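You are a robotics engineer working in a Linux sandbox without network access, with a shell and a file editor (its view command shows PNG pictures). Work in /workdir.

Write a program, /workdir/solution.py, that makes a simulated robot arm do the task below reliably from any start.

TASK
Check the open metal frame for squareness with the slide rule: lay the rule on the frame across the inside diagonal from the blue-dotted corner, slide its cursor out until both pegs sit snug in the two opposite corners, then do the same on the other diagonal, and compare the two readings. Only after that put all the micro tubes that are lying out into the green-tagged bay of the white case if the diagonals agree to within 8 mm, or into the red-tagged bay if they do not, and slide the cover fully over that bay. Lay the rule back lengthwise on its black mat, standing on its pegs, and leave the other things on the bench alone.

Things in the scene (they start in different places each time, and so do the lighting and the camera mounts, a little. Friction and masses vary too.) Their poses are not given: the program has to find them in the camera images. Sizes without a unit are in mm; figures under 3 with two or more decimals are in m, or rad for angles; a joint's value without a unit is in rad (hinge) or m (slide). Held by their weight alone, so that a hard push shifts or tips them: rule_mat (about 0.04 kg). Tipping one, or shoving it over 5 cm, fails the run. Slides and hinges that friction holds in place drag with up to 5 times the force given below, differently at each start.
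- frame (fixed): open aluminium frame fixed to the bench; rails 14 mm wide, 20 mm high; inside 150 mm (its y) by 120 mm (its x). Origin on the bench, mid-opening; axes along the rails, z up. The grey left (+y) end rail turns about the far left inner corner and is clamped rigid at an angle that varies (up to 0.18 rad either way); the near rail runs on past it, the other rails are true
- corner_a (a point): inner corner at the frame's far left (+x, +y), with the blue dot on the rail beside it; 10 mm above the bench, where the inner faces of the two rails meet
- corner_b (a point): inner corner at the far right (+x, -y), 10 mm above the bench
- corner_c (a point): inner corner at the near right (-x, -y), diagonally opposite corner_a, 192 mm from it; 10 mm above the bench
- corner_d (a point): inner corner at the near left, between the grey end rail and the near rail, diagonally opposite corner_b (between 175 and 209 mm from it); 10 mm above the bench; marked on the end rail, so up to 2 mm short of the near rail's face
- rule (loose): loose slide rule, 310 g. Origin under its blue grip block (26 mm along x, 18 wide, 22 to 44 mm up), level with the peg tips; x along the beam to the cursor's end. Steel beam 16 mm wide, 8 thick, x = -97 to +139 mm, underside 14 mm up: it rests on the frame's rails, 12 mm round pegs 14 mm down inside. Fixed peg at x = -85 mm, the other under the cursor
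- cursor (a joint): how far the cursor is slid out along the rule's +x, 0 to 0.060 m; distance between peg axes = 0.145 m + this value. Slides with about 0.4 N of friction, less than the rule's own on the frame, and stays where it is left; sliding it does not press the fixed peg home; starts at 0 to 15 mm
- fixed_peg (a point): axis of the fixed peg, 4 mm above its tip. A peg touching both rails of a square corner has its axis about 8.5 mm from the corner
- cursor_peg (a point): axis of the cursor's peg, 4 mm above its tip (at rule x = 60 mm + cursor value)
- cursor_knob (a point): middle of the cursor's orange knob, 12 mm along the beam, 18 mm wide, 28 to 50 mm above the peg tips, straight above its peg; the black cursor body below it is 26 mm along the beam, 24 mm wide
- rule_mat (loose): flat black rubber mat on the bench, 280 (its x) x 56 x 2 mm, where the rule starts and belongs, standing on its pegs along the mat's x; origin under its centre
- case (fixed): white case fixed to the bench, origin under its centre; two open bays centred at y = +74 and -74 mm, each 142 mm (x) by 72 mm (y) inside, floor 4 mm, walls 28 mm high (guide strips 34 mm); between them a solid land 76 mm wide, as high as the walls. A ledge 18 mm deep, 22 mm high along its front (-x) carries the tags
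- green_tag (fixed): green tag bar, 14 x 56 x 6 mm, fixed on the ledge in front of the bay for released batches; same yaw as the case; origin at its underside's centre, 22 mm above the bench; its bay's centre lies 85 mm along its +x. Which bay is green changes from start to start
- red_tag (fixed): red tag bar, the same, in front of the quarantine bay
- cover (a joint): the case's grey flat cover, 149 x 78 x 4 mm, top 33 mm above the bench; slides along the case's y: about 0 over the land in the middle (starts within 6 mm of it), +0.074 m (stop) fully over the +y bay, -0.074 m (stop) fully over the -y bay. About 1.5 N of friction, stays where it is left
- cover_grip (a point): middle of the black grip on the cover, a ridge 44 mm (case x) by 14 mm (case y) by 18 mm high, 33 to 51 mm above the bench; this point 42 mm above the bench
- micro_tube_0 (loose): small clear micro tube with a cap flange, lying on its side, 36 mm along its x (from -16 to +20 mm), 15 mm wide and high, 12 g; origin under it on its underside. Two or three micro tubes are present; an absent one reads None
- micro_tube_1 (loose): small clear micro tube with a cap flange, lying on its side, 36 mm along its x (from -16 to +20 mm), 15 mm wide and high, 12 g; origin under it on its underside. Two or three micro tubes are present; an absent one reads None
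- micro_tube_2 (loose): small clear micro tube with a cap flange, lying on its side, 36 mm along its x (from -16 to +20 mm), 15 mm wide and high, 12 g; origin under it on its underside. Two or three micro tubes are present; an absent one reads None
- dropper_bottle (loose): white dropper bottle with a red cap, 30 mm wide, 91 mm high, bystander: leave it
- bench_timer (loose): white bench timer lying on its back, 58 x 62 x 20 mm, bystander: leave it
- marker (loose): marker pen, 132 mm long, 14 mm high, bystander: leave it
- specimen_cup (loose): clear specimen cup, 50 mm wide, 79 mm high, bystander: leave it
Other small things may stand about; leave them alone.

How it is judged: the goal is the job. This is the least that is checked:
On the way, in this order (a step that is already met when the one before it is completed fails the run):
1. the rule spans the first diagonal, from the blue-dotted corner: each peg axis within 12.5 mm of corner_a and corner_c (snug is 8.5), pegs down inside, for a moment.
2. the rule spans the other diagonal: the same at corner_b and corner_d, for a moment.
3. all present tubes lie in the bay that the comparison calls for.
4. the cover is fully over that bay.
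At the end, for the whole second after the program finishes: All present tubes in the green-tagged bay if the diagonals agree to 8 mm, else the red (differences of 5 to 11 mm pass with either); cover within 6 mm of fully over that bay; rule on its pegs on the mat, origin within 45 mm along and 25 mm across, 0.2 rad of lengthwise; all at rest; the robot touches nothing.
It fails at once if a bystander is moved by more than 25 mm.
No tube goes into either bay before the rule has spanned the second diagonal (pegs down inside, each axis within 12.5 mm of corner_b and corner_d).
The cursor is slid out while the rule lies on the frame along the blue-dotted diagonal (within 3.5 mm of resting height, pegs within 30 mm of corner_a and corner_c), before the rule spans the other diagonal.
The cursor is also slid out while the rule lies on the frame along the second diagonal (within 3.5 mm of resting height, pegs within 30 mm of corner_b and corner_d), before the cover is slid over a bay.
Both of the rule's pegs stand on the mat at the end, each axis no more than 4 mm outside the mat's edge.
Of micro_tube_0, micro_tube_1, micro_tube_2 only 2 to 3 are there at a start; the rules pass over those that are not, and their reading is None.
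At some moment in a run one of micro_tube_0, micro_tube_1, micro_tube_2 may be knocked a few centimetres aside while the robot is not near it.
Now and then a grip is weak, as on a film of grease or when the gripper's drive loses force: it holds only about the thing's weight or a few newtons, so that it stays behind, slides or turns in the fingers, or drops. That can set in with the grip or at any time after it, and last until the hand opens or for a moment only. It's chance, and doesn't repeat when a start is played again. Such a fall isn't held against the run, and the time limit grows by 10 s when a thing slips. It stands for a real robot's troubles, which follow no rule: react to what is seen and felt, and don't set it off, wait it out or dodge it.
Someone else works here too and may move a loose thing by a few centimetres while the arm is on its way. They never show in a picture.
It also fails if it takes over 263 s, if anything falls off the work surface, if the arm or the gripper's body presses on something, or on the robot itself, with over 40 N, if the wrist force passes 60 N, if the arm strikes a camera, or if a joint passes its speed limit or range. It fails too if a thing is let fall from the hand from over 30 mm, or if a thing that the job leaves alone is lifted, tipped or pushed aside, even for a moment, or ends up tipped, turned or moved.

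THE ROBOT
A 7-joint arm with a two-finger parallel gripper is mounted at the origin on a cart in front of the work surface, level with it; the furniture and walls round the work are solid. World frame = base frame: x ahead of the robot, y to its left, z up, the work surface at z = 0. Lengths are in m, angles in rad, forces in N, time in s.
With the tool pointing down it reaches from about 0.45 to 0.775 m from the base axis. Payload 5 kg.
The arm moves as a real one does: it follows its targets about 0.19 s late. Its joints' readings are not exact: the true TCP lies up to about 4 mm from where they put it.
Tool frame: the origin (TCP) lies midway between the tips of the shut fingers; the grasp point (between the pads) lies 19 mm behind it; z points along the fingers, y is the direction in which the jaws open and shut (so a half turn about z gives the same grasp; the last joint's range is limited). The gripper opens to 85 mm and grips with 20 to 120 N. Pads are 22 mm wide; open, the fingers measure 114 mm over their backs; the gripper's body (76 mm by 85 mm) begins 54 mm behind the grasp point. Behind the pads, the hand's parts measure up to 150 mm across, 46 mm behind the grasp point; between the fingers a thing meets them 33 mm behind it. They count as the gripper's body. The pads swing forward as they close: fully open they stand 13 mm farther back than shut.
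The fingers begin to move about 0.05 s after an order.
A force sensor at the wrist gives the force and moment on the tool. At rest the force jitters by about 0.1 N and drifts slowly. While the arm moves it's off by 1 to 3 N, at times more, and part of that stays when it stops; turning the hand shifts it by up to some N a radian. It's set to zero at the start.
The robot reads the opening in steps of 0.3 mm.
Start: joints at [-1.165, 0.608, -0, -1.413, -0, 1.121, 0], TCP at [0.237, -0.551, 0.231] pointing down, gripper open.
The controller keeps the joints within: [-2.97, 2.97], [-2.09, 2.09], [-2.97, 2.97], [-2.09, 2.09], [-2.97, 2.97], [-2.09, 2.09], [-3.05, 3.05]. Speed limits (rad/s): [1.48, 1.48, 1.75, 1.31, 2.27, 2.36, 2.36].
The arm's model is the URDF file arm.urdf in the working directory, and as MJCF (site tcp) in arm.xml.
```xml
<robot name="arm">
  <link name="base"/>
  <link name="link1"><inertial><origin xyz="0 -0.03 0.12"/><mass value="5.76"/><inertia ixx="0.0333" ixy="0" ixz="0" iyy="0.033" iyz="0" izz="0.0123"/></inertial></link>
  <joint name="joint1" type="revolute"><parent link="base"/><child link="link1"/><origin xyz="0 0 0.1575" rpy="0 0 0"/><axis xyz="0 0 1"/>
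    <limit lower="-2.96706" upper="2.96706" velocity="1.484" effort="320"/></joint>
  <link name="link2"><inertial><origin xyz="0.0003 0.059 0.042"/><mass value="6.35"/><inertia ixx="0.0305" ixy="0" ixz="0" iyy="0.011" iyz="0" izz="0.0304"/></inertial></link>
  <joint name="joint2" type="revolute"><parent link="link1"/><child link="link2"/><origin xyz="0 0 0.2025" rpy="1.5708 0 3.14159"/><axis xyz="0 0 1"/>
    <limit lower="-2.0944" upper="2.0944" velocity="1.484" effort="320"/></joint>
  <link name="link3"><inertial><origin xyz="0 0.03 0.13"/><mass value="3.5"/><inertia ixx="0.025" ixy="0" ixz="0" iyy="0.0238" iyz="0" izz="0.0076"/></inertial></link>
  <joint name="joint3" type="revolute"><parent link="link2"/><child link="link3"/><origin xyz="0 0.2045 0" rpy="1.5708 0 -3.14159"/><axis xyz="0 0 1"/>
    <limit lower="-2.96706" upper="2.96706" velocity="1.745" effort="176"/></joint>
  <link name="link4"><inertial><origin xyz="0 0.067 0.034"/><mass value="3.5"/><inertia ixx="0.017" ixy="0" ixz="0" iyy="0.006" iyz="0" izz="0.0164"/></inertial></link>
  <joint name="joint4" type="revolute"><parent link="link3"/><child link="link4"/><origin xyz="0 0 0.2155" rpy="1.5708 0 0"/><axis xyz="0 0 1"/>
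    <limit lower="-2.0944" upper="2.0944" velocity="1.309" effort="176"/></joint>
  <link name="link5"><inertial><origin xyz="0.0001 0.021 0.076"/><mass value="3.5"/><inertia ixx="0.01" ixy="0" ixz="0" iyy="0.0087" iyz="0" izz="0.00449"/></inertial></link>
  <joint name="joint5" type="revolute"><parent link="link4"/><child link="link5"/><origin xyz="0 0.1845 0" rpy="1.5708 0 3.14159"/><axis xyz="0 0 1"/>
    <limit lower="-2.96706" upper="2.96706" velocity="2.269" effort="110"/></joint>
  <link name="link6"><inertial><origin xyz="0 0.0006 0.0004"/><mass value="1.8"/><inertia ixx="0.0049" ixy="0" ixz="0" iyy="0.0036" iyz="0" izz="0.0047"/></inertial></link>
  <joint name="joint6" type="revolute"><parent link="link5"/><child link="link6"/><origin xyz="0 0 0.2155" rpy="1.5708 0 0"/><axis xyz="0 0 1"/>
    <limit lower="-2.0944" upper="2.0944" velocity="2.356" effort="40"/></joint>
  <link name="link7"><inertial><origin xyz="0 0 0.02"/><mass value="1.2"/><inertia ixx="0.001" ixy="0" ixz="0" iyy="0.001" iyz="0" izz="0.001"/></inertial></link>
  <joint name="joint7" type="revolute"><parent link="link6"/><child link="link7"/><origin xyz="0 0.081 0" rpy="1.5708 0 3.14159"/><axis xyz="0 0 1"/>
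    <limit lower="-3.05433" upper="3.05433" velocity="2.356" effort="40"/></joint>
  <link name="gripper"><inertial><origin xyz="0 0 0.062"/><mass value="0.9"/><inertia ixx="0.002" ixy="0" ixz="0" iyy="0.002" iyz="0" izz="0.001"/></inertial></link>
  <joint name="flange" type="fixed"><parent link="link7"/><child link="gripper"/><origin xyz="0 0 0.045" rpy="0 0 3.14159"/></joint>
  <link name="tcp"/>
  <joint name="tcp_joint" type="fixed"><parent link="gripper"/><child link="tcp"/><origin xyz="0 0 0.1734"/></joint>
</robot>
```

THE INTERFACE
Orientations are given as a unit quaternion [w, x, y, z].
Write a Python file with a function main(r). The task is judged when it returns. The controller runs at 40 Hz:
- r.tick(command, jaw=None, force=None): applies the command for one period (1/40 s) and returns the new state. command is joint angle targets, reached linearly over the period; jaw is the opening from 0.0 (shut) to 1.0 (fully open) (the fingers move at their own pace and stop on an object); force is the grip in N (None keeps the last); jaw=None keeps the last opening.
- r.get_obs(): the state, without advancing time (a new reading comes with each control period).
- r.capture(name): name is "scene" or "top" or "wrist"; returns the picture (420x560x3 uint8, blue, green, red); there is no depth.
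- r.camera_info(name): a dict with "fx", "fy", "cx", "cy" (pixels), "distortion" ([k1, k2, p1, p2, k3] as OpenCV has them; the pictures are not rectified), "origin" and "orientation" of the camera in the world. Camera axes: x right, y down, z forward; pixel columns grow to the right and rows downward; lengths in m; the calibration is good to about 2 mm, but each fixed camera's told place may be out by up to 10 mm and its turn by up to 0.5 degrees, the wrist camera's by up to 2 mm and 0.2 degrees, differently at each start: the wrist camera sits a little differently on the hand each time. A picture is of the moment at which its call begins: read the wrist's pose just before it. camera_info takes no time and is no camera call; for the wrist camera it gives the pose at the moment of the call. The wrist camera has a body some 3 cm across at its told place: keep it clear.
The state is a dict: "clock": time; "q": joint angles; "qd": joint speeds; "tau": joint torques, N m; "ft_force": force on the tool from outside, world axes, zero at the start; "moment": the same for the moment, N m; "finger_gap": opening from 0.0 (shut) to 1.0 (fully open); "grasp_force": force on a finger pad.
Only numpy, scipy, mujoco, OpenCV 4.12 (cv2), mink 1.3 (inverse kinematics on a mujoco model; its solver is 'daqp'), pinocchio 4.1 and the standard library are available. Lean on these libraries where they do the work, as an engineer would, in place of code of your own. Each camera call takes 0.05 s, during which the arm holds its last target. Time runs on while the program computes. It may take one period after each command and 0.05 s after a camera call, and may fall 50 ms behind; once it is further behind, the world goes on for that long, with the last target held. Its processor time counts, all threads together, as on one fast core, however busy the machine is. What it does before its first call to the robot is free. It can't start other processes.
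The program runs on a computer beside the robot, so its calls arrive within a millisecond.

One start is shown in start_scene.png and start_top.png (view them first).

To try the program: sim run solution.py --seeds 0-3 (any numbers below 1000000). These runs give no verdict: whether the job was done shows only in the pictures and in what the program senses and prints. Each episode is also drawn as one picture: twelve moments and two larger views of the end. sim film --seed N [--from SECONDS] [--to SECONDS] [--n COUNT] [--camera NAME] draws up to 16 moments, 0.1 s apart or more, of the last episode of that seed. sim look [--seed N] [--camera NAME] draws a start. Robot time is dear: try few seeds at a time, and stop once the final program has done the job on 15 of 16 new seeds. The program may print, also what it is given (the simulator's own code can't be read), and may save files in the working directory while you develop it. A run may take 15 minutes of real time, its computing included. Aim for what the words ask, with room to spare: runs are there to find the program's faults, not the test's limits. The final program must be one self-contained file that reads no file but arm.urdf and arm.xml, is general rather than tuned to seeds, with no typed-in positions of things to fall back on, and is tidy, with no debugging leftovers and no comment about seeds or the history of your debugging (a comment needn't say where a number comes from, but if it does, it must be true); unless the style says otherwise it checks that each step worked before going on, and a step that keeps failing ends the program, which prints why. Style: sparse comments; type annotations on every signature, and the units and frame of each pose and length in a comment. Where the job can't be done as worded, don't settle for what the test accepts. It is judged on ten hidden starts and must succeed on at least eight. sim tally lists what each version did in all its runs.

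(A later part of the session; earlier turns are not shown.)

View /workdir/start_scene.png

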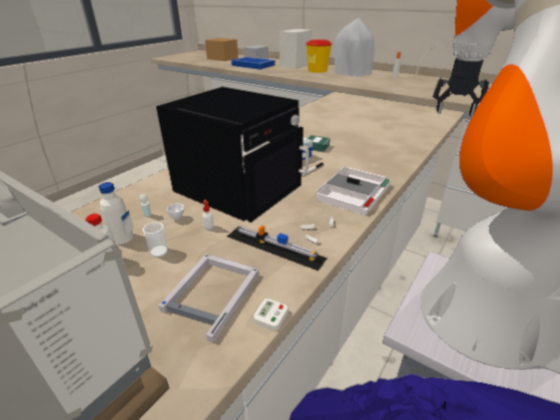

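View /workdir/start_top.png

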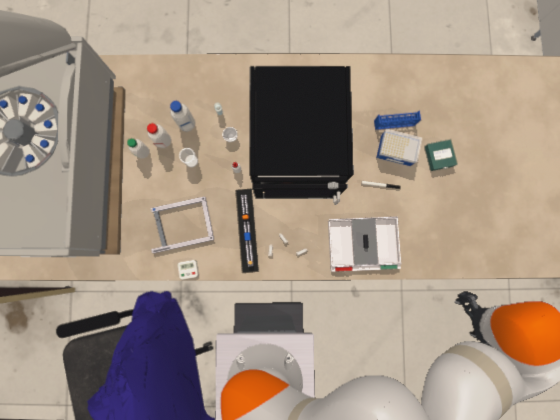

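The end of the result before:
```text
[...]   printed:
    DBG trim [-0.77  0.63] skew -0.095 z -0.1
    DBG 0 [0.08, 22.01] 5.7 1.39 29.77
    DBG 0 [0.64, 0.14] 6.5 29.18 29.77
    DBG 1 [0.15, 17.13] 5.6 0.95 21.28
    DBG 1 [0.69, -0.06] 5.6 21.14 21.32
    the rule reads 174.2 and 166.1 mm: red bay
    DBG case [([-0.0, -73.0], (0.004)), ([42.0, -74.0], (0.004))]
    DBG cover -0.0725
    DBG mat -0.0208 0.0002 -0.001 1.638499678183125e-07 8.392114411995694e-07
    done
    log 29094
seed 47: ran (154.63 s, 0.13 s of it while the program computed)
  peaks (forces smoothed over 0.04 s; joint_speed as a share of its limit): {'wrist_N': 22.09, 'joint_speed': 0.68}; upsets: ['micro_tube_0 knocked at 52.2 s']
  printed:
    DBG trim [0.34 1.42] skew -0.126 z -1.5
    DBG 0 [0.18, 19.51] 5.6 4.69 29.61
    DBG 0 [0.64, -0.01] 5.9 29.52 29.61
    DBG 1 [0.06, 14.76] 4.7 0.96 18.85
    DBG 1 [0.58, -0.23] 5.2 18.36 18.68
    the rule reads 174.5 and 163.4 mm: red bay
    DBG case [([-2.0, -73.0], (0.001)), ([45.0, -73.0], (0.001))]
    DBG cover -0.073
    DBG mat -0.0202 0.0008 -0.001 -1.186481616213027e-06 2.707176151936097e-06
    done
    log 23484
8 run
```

```bash
cd /workdir && wc -l solution.py && sed -n 1,560p solution.py
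```

```bash
cd /workdir && sed -n 561,1200p solution.py
```

```text
1175 solution.py
"""Check the frame's diagonals with the slide rule, then file the micro tubes accordingly.

Lengths are in m, angles in rad, forces in N. Positions are in the world (base) frame unless a
comment says otherwise. A hand pose is (x, y, z, yaw) of the TCP with the tool pointing down; yaw
is the heading of the tool's x axis, the side that carries the wrist camera.
"""
from __future__ import annotations

import itertools
from dataclasses import dataclass, replace
from typing import Any, Callable

import cv2
import mink
import mujoco
import numpy as np
from scipy.optimize import least_squares
from scipy.spatial.transform import Rotation

Array = np.ndarray

PERIOD = 1 / 40  # s
JOINT_SPEEDS = np.array([1.48, 1.48, 1.75, 1.31, 2.27, 2.36, 2.36])  # rad/s
REACH = 0.775  # m from the base axis
STROKE = 0.085  # m, full jaw opening
YAW_RANGE = 3.55  # rad, hand yaw either side of the hand's bearing from the base
FINGER_ROW = 272  # the fingers hide parts of the wrist picture below this pixel row
CREEP = 0.008  # m/s, slow enough that a rigid contact stays well within the wrist's limit
LOOK_Z = 0.15  # m, TCP height for wrist pictures and empty travel

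# m, in the rule's frame
FIXED_PEG_X, CURSOR_PEG_X, PEG_RADIUS, CAP_Z, BLOCK_Z = -0.085, 0.060, 0.006, 0.022, 0.033
BLOCK_GRIP_Z, KNOB_GRIP_Z, ROUNDING = 0.010, 0.032, 0.003
RULE_WIDTHS = (0.014, 0.022)  # m, range of the jaw opening when shut on the block or the knob
RULE_GAP = 0.032  # m, jaw opening round the block or the knob
RULE_ON_MAT_X = -0.021  # m, the rule's origin in the mat's frame when its beam is centred
# m, height of the peg tips above the bench
ON_MAT, ON_FRAME, CARRIED = 0.002, 0.006, 0.027
# m, in the frame's own axes
HALF_X, HALF_Y, RAIL_Z, RAIL_WIDTH = 0.060, 0.075, 0.020, 0.014
# m, in the case's frame
BAY_Y, TAG_X, TAG_Z, FLOOR_Z, COVER_Z, COVER_GRIP_Z = 0.074, -0.085, 0.025, 0.004, 0.033, 0.040
TUBE_RADIUS, TUBE_CARRY_Z = 0.0075, 0.062  # m; the second is a TCP height

AGREEMENT = 0.008  # m
SNUG = 0.0018  # m, largest gap seen between a seated peg and a rail


class Failed(Exception):
    """A step did not work."""


class Slipped(Failed):
    """The grip weakened, or the thing shifted in it."""


def heading(angle: float | Array) -> Array:
    return np.array([np.cos(angle), np.sin(angle)])


def bearing(vector: Array) -> float:
    return float(np.arctan2(vector[1], vector[0]))


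def wrap(angle: float) -> float:
    return (angle + np.pi) % (2 * np.pi) - np.pi


def unit(vector: Array) -> Array:
    return vector / np.linalg.norm(vector)


def distance(a: Array, b: Array) -> float:
    return float(np.linalg.norm(a - b))


def turned(points: Array, angle: float) -> Array:
    """Points (..., 2) turned about the vertical."""
    c, s = heading(angle)
    return np.asarray(points) @ np.array([[c, s], [-s, c]])


def placed(points: Array, x: float, y: float, z: float, yaw: float) -> Array:
    """Points (n, 3) of a body's frame, in the world."""
    return np.c_[turned(points[:, :2], yaw), points[:, 2]] + (x, y, z)


def box(size: tuple[float, ...], centre: tuple[float, ...], inset: float = 0.0) -> Array:
    return np.array(list(itertools.product((-0.5, 0.5), repeat=3))) * (np.array(size) - 2 * inset) + centre


def grid(xs: Array, ys: Array) -> Array:
    return np.stack(np.meshgrid(xs, ys, indexing="ij"), axis=-1)


# ---------------------------------------------------------------- seeing

FAN = heading(np.arange(16) * np.pi / 8)  # image directions in which outlines are compared


@dataclass
class Blob:
    xy: Array  # m, world, on the plane it was sought in
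    reach: Array  # extent along FAN, normalised image coordinates


class Picture:
    """One image with its camera geometry and colour masks that ignore shadows."""

    def __init__(self, image: Array, info: dict[str, Any]) -> None:
        self.focal = info["fx"]
        self.matrix = np.array([[info["fx"], 0, info["cx"]], [0, info["fy"], info["cy"]], [0, 0, 1]])
        self.distortion = np.asarray(info["distortion"], float)
        self.origin = np.asarray(info["origin"], float)
        self.axes = Rotation.from_quat(info["orientation"], scalar_first=True).as_matrix()
        self.value = image.max(axis=2)
        log = np.log(image.astype(np.float32) + 6)
        self.shade = log.mean(axis=2)
        blue, green = log[..., 0] - log[..., 2], log[..., 1] - log[..., 2]
        # The tan bench, the least blue of the large surfaces, sets the white balance.
        lit = self.value[::4, ::4] > 40
        blue -= np.percentile(blue[::4, ::4][lit], 15)
        green -= np.percentile(green[::4, ::4][lit], 15)
        # Blue against green still holds where the red channel is overexposed.
        self.greyness = np.minimum(*(cv2.GaussianBlur(ratio, (3, 3), 0) for ratio in (blue, 2 * (blue - green))))
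        lit = self.value > 28
        self.bench = lit & (np.abs(self.greyness) < 0.11)
        self.brightness = self.value / np.percentile(self.value[self.bench], 80)
        blue, green = blue - 0.27, green - 0.1
        self.blue = lit & (blue > 0.3) & (blue - green > 0.15) & (green > 0.12 * blue)
        self.green = lit & (green > 0.12) & (green - blue > 0.05)
        self.red = lit & (green < -0.35) & (green < 0.68 * blue)
        self.warm = lit & (blue < -0.52) & (green > 0.62 * blue)

    def normalised(self, pixels: Array) -> Array:
        pixels = np.asarray(pixels, float).reshape(-1, 1, 2)
        return cv2.undistortPoints(pixels, self.matrix, self.distortion).reshape(-1, 2)

    def slopes(self, pixels: Array) -> Array:
        """World (dx/dz, dy/dz) of the pixels' rays."""
        flat = self.normalised(pixels)
        rays = np.c_[flat, np.ones(len(flat))] @ self.axes.T
        return rays[:, :2] / rays[:, 2:]

    def on_plane(self, slopes: Array, z: float) -> Array:
        return self.origin[:2] + slopes * (z - self.origin[2])

    def sample(self, layer: Array, xy: Array, z: float, unseen: float = 0.0) -> Array:
        """A layer's values at world points xy (rows, columns, 2) of the plane z."""
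        local = (np.dstack([xy, np.full(xy.shape[:2], z)]) - self.origin) @ self.axes
        flat = local[..., :2] / local[..., 2:]
        flat *= 1 + self.distortion[0] * np.minimum((flat ** 2).sum(axis=2, keepdims=True), 2.0)
        pixels = (flat * self.matrix.diagonal()[:2] + self.matrix[:2, 2]).astype(np.float32)
        return cv2.remap(layer.astype(np.float32), pixels, None, cv2.INTER_LINEAR, borderValue=unseen)

    def blobs(self, mask: Array, z: float, smallest: float, largest: float) -> list[Blob]:
        """Patches of a mask whose area on the plane z (mm^2) is within the bounds."""
        found = []
        for outline in outlines(mask):
            moments = cv2.moments(np.float32(1000 * self.on_plane(self.slopes(outline), z)))
            # The outline runs through the middles of the edge pixels, and so leaves half of each out.
            area = moments["m00"] * (1 + len(outline) / 2 / max(cv2.contourArea(outline), 1))
            if smallest < area < largest:
                xy = np.array([moments["m10"], moments["m01"]]) / moments["m00"] / 1000
                found.append(Blob(xy, (self.normalised(outline) @ FAN).max(axis=0) + 0.2 / self.focal))
        return found

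    def misfit(self, blob: Blob, vertices: Array, rounding: float = 0.0) -> Array:
        """Pixels by which the outline of a rounded convex body (world vertices) passes a blob's."""
        local = (vertices - self.origin) @ self.axes
        reach = local[:, :2] / local[:, 2:] @ FAN
        reach = reach + rounding / local[:, 2:] * np.hypot(1, reach)
        return (reach.max(axis=0) - blob.reach) * self.focal


def outlines(mask: Array) -> list[Array]:
    contours = cv2.findContours(mask.astype(np.uint8), cv2.RETR_LIST, cv2.CHAIN_APPROX_NONE)[0]
    return [contour[:, 0] for contour in contours if len(contour) >= 10]


def fit(residuals: Callable[[Array], Array], start: list[float]) -> tuple[Array, float]:
    """Robust least squares on residuals of about a pixel; also returns their median size."""
    result = least_squares(residuals, start, loss="soft_l1", f_scale=0.5, x_scale="jac", max_nfev=25)
    return result.x, float(np.median(np.abs(result.fun)))


@dataclass
class Rule:
    xy: Array  # m, world, the rule's origin
    z: float  # m, world, its peg tips
    yaw: float  # rad, world
    cursor: float  # m, how far it is slid out
    pitch: float = 0.0  # rad, cursor end down
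    roll: float = 0.0  # rad, about the beam

    def at(self, x: float) -> Array:
        return self.xy + x * heading(self.yaw)

    def pegs(self) -> tuple[Array, Array]:
        return self.at(FIXED_PEG_X), self.at(CURSOR_PEG_X + self.cursor)


# m, in the rule's axes, from the middle of its block
BLOCK = box((0.026, 0.018, 0.022), (0, 0, 0), ROUNDING)
KNOB = box((0.012, 0.018, 0.022), (CURSOR_PEG_X, 0, 0.006), ROUNDING)
CAP = np.c_[PEG_RADIUS * FAN.T, np.zeros(16)] + (FIXED_PEG_X, 0, CAP_Z - BLOCK_Z)


def spot_rule(picture: Picture, near: Array | None = None) -> Rule | None:
    """Rough pose, from a blue block with an orange knob at the cursor's distance."""
    pairs = itertools.product(picture.blobs(picture.blue, 0.037, 250, 1500),
                              picture.blobs(picture.warm, 0.043, 170, 1000))
    rules = [Rule(block.xy, ON_MAT, bearing(knob.xy - block.xy), distance(knob.xy, block.xy) - CURSOR_PEG_X)
             for block, knob in pairs if 0.05 < distance(knob.xy, block.xy) < 0.13]
    return min(rules, key=lambda rule: rule.cursor if near is None else distance(rule.xy, near), default=None)


def nearest(things: list[Any], xy: Array, within: float) -> Any:
    close = [thing for thing in things if distance(thing.xy, xy) < within]
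    return min(close, key=lambda thing: distance(thing.xy, xy), default=None)


def find_rule(picture: Picture, expected: Rule, free_tilt: bool = False) -> Rule | None:
    """Fit the outlines of the block, the knob and, if in view, the fixed peg's brass cap."""
    rough = spot_rule(picture, expected.xy)
    if rough is None:
        return None
    block = nearest(picture.blobs(picture.blue, 0.037, 250, 1500), rough.xy, 0.012)
    knob = nearest(picture.blobs(picture.warm, 0.043, 170, 1000), rough.pegs()[1], 0.012)
    cap = nearest(picture.blobs(picture.warm, expected.z + CAP_Z, 70, 250), rough.pegs()[0], 0.012)
    stiffness = (100, 3, 3) if cap and free_tilt else (100 if cap else 5000, 3000, 3000)

    def residuals(p: Array) -> Array:
        axes, middle = Rotation.from_euler("ZYX", p[[3, 5, 6]]).as_matrix().T, p[:3] + (0, 0, BLOCK_Z)
        parts = [picture.misfit(block, BLOCK @ axes + middle, ROUNDING),
                 picture.misfit(knob, (KNOB + (p[4], 0, 0)) @ axes + middle, ROUNDING),
                 (p[[2, 5, 6]] - (expected.z, expected.pitch, expected.roll)) * stiffness]
        if cap:
            parts.append(picture.misfit(cap, CAP @ axes + middle))
        return np.concatenate(parts)

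    p, error = fit(residuals, [*rough.xy, expected.z, rough.yaw, rough.cursor, expected.pitch, expected.roll])
    return Rule(p[:2], *p[2:]) if error < 0.9 and abs(p[6]) < 0.5 else None


@dataclass
class Frame:
    xy: Array  # m, world, middle of the opening
    z: float  # m, world, the bench under it
    yaw: float  # rad, world
    skew: float  # rad, turn of the end rail

    def corners(self) -> Array:
        """Inner corners a, b, c, d (m, world)."""
        far_d = HALF_Y + 2 * HALF_X * np.tan(self.skew)
        local = [(HALF_X, HALF_Y), (HALF_X, -HALF_Y), (-HALF_X, -HALF_Y), (-HALF_X, far_d)]
        return self.xy + turned(np.array(local), self.yaw)

    def rails(self, corner: int) -> Array:
        """Directions of the two rails that run into a corner."""
        corners = self.corners()
        return np.array([unit(corners[corner] - corners[(corner + side) % 4]) for side in (-1, 1)])

    def home(self, corner: int) -> Array:
        """Axis of a peg that touches both rails of a corner (m, world)."""
        u, v = self.rails(corner)
        return self.corners()[corner] - (u + v) * PEG_RADIUS / np.sqrt(1 - (u @ v) ** 2)

    def beyond(self, xy: Array) -> Array:
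        """Signed distance of points (..., 2) past the inner face of each of the four rails."""
        corners = self.corners()
        sides = np.roll(corners, -1, axis=0) - corners
        normals = turned(sides, np.pi / 2) / np.linalg.norm(sides, axis=1, keepdims=True)
        return xy @ normals.T - (corners * normals).sum(axis=1)

    def rail_distance(self, xy: Array) -> Array:
        return np.abs(self.beyond(xy).max(axis=-1) - RAIL_WIDTH / 2) - RAIL_WIDTH / 2

    def slack(self, peg: Array) -> float:
        """The wider of the gaps between a peg and its two nearest rails."""
        return -np.sort(self.beyond(peg))[-2] - PEG_RADIUS


def spot_frame(picture: Picture) -> Frame | None:
    """Rough pose, from a walled-in patch of bench the size of the opening."""
    for outline in outlines(picture.bench):
        xy = picture.on_plane(picture.slopes(outline), RAIL_Z / 2)
        if not 0.012 < cv2.contourArea(np.float32(xy)) < 0.022:
            continue
        corners = cv2.approxPolyN(np.float32(xy)[:, None], 4).reshape(4, 2).astype(float)
        local = corners - corners.mean(axis=0)
        a, b, c, d = (corners[np.argmax(local @ way)] for way in ((1, 1), (1, -1), (-1, -1), (-1, 1)))
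        if abs(distance(a, b) - 2 * HALF_Y) < 0.018 and abs(distance(b, c) - 2 * HALF_X) < 0.018:
            yaw = bearing(a - b + d - c) - np.pi / 2
            return Frame((a + c) / 2, 0.0, yaw, wrap(bearing(b - c) - bearing(a - d)))
    return None


def fit_frame(picture: Picture, guess: Frame, rule: Rule | None = None) -> Frame | None:
    """Fit the opening to the edge of the bench seen through it, leaving out what the rule hides."""
    slopes = picture.slopes(np.vstack(outlines(picture.bench)))
    if rule is not None:
        across = (picture.on_plane(slopes, RAIL_Z) - rule.xy) @ heading(rule.yaw + np.pi / 2)
        slopes = slopes[np.abs(across) > 0.02]

    def residuals(p: Array, rays: Array) -> Array:
        frame = Frame(p[:2], *p[2:])
        past = np.hstack([frame.beyond(picture.on_plane(rays, p[2] + z)) for z in (0, RAIL_Z)])
        return past.max(axis=1) * picture.focal / picture.origin[2] - 0.2

    p, error = np.r_[guess.xy, guess.z, guess.yaw, guess.skew], np.inf
    for gate in (7, 2):
        near = slopes[np.abs(residuals(p, slopes)) < gate][::2]
        if len(near) < 120:
            return None
        p, error = fit(lambda q: residuals(q, near), list(p))
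    return Frame(p[:2], *p[2:]) if error < 0.6 and abs(p[2]) < 0.012 else None


@dataclass
class Case:
    xy: Array  # m, world
    z: float  # m, world, the bench under it
    yaw: float  # rad, world
    green_side: float  # sign of the green bay's y in the case's frame

    def at(self, x: float, y: float) -> Array:
        return self.xy + turned(np.array([x, y]), self.yaw)

    def local(self, xy: Array) -> Array:
        return turned(xy - self.xy, -self.yaw)

    def covers(self, xy: Array, margin: float = 0.0) -> Array:
        x, y = np.moveaxis(self.local(xy), -1, 0)
        return (-0.096 - margin < x) & (x < 0.081 + margin) & (np.abs(y) < 0.118 + margin)

    def obstacles(self, cover: float, z: float) -> Array:
        """Points (m, world) on the edges that stand above a height, with the cover at a travel."""
        lines = [grid(np.linspace(-0.021, 0.021, 11), cover + np.array([-0.005, 0.005]))]
        if z < COVER_Z / 2:
            lines += [grid(np.arange(-0.092, 0.078, 0.004), np.array([-0.112, -0.036, 0.036, 0.112])),
                      grid(np.arange(-0.072, 0.073, 0.004), cover + np.array([-0.037, 0.037])),
                      grid(np.array([-0.073, 0.073]), np.arange(-0.112, 0.113, 0.004))]
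        return self.xy + turned(np.vstack([line.reshape(-1, 2) for line in lines]), self.yaw)


def find_tags(picture: Picture) -> tuple[Blob, Blob] | None:
    """The green and the red tag bar."""
    pairs = itertools.product(*(picture.blobs(mask, TAG_Z, 150, 2500) for mask in (picture.green, picture.red)))
    return next(((green, red) for green, red in pairs if abs(abs(green.xy - red.xy)[1] - 2 * BAY_Y) < 0.025
                 and abs(green.xy - red.xy)[0] < BAY_Y and np.hypot(*red.xy) < REACH), None)


def spot_case(picture: Picture) -> Case | None:
    """Rough pose, from the tags, which face the robot."""
    tags = find_tags(picture)
    if tags is None:
        return None
    green, red = tags[0].xy, tags[1].xy
    side = float(np.sign(green[1] - red[1]))
    yaw = bearing(side * (green - red)) - np.pi / 2
    return Case((green + red) / 2 - TAG_X * heading(yaw), 0.0, yaw, side)


def find_case(picture: Picture) -> Case | None:
    """Fit the outlines of the two tags."""
    rough, tags = spot_case(picture), find_tags(picture)
    if rough is None:
        return None
    bars = [box((0.014, 0.056, 0.006), (TAG_X, side * rough.green_side * BAY_Y, TAG_Z), 0.001) for side in (1, -1)]

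    def residuals(p: Array) -> Array:
        misfits = [picture.misfit(tag, placed(bar, *p), 0.001) for tag, bar in zip(tags, bars)]
        return np.r_[np.concatenate(misfits), p[2] * 100]

    p, error = fit(residuals, [*rough.xy, 0.0, rough.yaw])
    return Case(p[:2], p[2], p[3], rough.green_side) if error < 1.5 else None


def find_cover(picture: Picture, case: Case) -> float:
    """The cover's travel (m, along the case's y), from its black grip."""
    ys = np.arange(-0.1, 0.1, 0.0005)
    points = case.xy + turned(grid(np.arange(-0.012, 0.013, 0.002), ys), case.yaw)
    profile = picture.sample(picture.shade, points, case.z + 0.047).mean(axis=0)
    ridge = np.r_[np.full(8, 1.0), np.zeros(2), np.full(28, -16 / 28), np.zeros(2), np.full(8, 1.0)]
    score = np.convolve(profile - profile.mean(), ridge, "same") - 8 * profile
    return float(ys[np.argmax(cv2.GaussianBlur(score[None], (9, 1), 0))])


def find_mat(picture: Picture, near: Array, z: float) -> tuple[Array, float] | None:
    """Centre (m, world) and yaw of the bare mat: a dark strip with bench round it."""
    cell = 0.002
    template = np.pad(np.ones((140, 28), np.float32), 4, constant_values=-2)
    layer = np.clip((0.42 - picture.brightness) / 0.1, -1, 1)
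    local = grid(np.arange(-105, 106) * cell, np.arange(-50, 51) * cell)
    best = (0.0, near, 0.0)
    for yaw in np.arange(-0.5, 0.51, 0.02):
        view = picture.sample(layer, near + turned(local, yaw), z)
        _, score, _, (column, row) = cv2.minMaxLoc(cv2.matchTemplate(view, template, cv2.TM_CCORR))
        if score > best[0]:
            best = (score, near + turned(local[row + 74, column + 18] - cell / 2, yaw), float(yaw))
    return best[1:] if best[0] > 0.55 * np.abs(template).sum() else None


@dataclass
class Tube:
    xy: Array  # m, world, middle of its length
    z: float  # m, world, what it lies on
    yaw: float  # rad, world, either way along it

    def axis(self) -> Array:
        return self.xy + np.outer(np.linspace(-0.012, 0.012, 7), heading(self.yaw))


def match_tubes(mask: Array, points: Array, z: float) -> list[Tube]:
    """Cover a mask, sampled on a world-aligned 1 mm grid of points, with tube shapes."""
    mask = cv2.morphologyEx(mask.astype(np.uint8), cv2.MORPH_OPEN, np.ones((5, 5), np.uint8))
    left, top, width, height = cv2.boundingRect(mask)
    window = np.s_[top:top + height, left:left + width]
    mask, points = mask[window].astype(np.float32), points[window]
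    offsets = grid(np.arange(-24, 25), np.arange(-24, 25))
    shapes = []
    for yaw in np.arange(24) * np.pi / 24:
        along, across = np.moveaxis(np.abs(turned(offsets, -yaw)), 2, 0)
        body, surround = (along < 16) & (across < 5), (along < 23) & (across < 12)
        rim = surround & ~((along < 19) & (across < 8))
        shapes.append((body / body.sum() - 0.4 * rim / rim.sum(), yaw))
    tubes = []
    while mask.sum() > 150:
        scores = np.array([cv2.filter2D(mask, -1, shape, borderType=cv2.BORDER_CONSTANT) for shape, _ in shapes])
        turn, row, column = np.unravel_index(np.argmax(scores), scores.shape)
        if scores[turn, row, column] < 0.65:
            break
        along, across = np.moveaxis(np.abs(turned(points - points[row, column], -shapes[turn][1])), 2, 0)
        patch = (along < 0.023) & (across < 0.009) & (mask > 0)
        long_axis = np.linalg.eigh(np.cov(points[patch].T))[1][:, 1]
        centroid = points[patch].mean(axis=0)
        ends = np.percentile((points[patch] - centroid) @ long_axis, (0.5, 99.5))
        tubes.append(Tube(centroid + long_axis * ends.mean(), z, bearing(long_axis)))
        mask[patch] = 0
    return tubes


def patch_of_bench(centre: Array, half: int) -> Array:
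    steps = np.arange(-half, half + 1) * 0.001
    return centre + grid(steps, steps)


def tubes_on_bench(picture: Picture, points: Array, case: Case) -> list[Tube]:
    """Small pale things that are greyer than the bench."""
    z = case.z + 0.007
    bench = cv2.morphologyEx(picture.bench.astype(np.uint8), cv2.MORPH_OPEN, np.ones((9, 9), np.uint8))
    cv2.fillConvexPoly(bench, cv2.convexHull(cv2.findNonZero(bench)), 1)
    greyness = picture.greyness * (picture.brightness > 0.5) * cv2.erode(bench, np.ones((9, 9), np.uint8))
    greyness[FINGER_ROW:] = 0
    view = picture.sample(greyness, points, z)
    for height in (case.z, case.z + 0.03):
        seen = picture.on_plane((points - picture.origin[:2]) / (z - picture.origin[2]), height)
        view[case.covers(seen, 0.002)] = 0
    solid = cv2.morphologyEx(np.maximum(view, 0), cv2.MORPH_TOPHAT, np.ones((35, 35), np.uint8)) > 0.06
    solid = cv2.morphologyEx(solid.astype(np.uint8), cv2.MORPH_OPEN, np.ones((5, 5), np.uint8))
    _, labels, stats, _ = cv2.connectedComponentsWithStats(solid)
    long = np.hypot(stats[:, cv2.CC_STAT_WIDTH], stats[:, cv2.CC_STAT_HEIGHT]) > 85
    x, y = np.moveaxis(case.local(points), 2, 0)
    behind_case = (x > 0.11) & (y < 0.12)
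    return match_tubes((solid > 0) & ~long[labels] & ~behind_case, points, case.z)


def tubes_on_case(picture: Picture, empty: Picture, case: Case, cover: float) -> list[Tube]:
    """White on white, tubes show as the change from the empty case seen from the same pose."""
    change = cv2.GaussianBlur(picture.shade - empty.shade, (3, 3), 0)
    changed = (np.abs(change) > 0.015) & (change > -0.42) & (picture.value > 65)
    changed = cv2.blur(changed.astype(np.float32), (5, 5)) > 0.5
    changed = cv2.morphologyEx(changed.astype(np.uint8), cv2.MORPH_CLOSE, np.ones((5, 5), np.uint8))
    points = patch_of_bench(case.xy, 140)
    x, y = np.moveaxis(case.local(points), 2, 0)
    areas = ((np.abs(y - cover) < 0.04, COVER_Z), (np.abs(np.abs(y) - BAY_Y) < 0.036, FLOOR_Z))
    tubes: list[Tube] = []
    for area, z in areas:
        mask = (picture.sample(changed, points, case.z + z + 0.007) > 0.5) & area & (np.abs(x) < 0.073)
        for tube in match_tubes(mask, points, case.z + z):
            ray = (tube.xy - picture.origin[:2]) / (tube.z - picture.origin[2])
            higher = [other for other in tubes if other.z > tube.z]
            if not nearest(higher, picture.on_plane(ray, case.z + COVER_Z), 0.013):
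                tubes.append(tube)
    return tubes


def finger_room(xy: Array, yaw: float, gap: float, points: Array, between: bool = False) -> float:
    """Horizontal distance (m) from the open fingers to world points, which may or may not lie between them."""
    along, across = np.abs(turned(points.reshape(-1, 2) - xy, -yaw)).T
    past_middle = across - gap / 2 - 0.007
    outside = np.c_[along - 0.011, (np.abs(past_middle) if between else past_middle) - 0.007]
    return float(np.min(np.hypot(*np.maximum(outside, 0).T) + np.minimum(outside.max(axis=1), 0), initial=1.0))


@dataclass
class TubeGrip:
    tube: Tube
    offset: Array  # m, from the tube's middle, along and across it
    slant: float  # rad, of the pads to the tube
    gap: float  # m, jaw opening

    def xy(self) -> Array:
        return self.tube.xy + turned(self.offset, self.tube.yaw)

    def yaw(self) -> float:
        return self.tube.yaw + self.slant


def plan_grip(tubes: list[Tube], edges: Callable[[float], Array], margin: float) -> TubeGrip:
    """The plainest grip on any of the tubes that leaves the fingers a margin (m), or else the roomiest."""
    axes = np.array([tube.axis() for tube in tubes])
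    walls = [edges(tube.z) for tube in tubes]
    options = itertools.product((0, 0.35, -0.35, 0.7, -0.7, np.pi / 2, 1.15, -1.15), (0, 0.004, -0.004, 0.008, -0.008),
                                (0, 0.006, -0.006, 0.011, -0.011), (0.030, 0.022, 0.040, 0.050), range(len(tubes)))
    tried = []
    for slant, across, along, gap, k in options:
        if abs(turned(np.array([along, across]), -slant)[0]) > 0.0115 - 0.003 * abs(slant):
            continue
        grip = TubeGrip(tubes[k], np.array([along, across]), slant, gap)
        hand = grip.xy(), grip.yaw(), gap
        room = min(finger_room(*hand, axes[k], between=True) - TUBE_RADIUS,
                   finger_room(*hand, np.delete(axes, k, axis=0)) - TUBE_RADIUS,
                   finger_room(*hand, walls[k]) - 0.002)
        if room >= margin:
            return grip
        tried.append((room, grip))
    return max(tried, key=lambda option: option[0])[1]


def free_spot(spots: Array, yaw: float, tubes: list[Tube]) -> Array:
    """The first of some spots (m, world) with room to lay a tube, or else the roomiest."""
    others = np.array([tube.axis() for tube in tubes]).reshape(-1, 2)

    def room(spot: Array) -> float:
        spacing = np.linalg.norm(Tube(spot, 0.0, yaw).axis()[:, None] - others, axis=2).min(initial=1.0)
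        return min(spacing - 2 * TUBE_RADIUS, finger_room(spot, yaw, 0.022, others) - TUBE_RADIUS, 0.0045)

    return max(spots, key=room)


# ---------------------------------------------------------------- moving

DOWN = np.array([0.0, 0.0, -1.0, 0.0])


class Arm:
    """Cartesian moves of the downward-pointing hand, with an eye on the wrist force."""

    def __init__(self, robot: Any) -> None:
        model = mujoco.MjModel.from_xml_path("arm.xml")
        self.commanded, self.measured = mink.Configuration(model), mink.Configuration(model)
        self.tcp_task = mink.FrameTask("tcp", "site", position_cost=1.0, orientation_cost=0.3)
        self.elbow_task = mink.PostureTask(model, cost=np.array([0, 0, 0.03, 0, 0, 0, 0]))
        self.limits = [mink.ConfigurationLimit(model, min_distance_from_limits=0.025)]
        self.robot = robot
        self.state = robot.get_obs()
        self.commanded.update(self.state["q"])
        self.pose = np.zeros(4)
```

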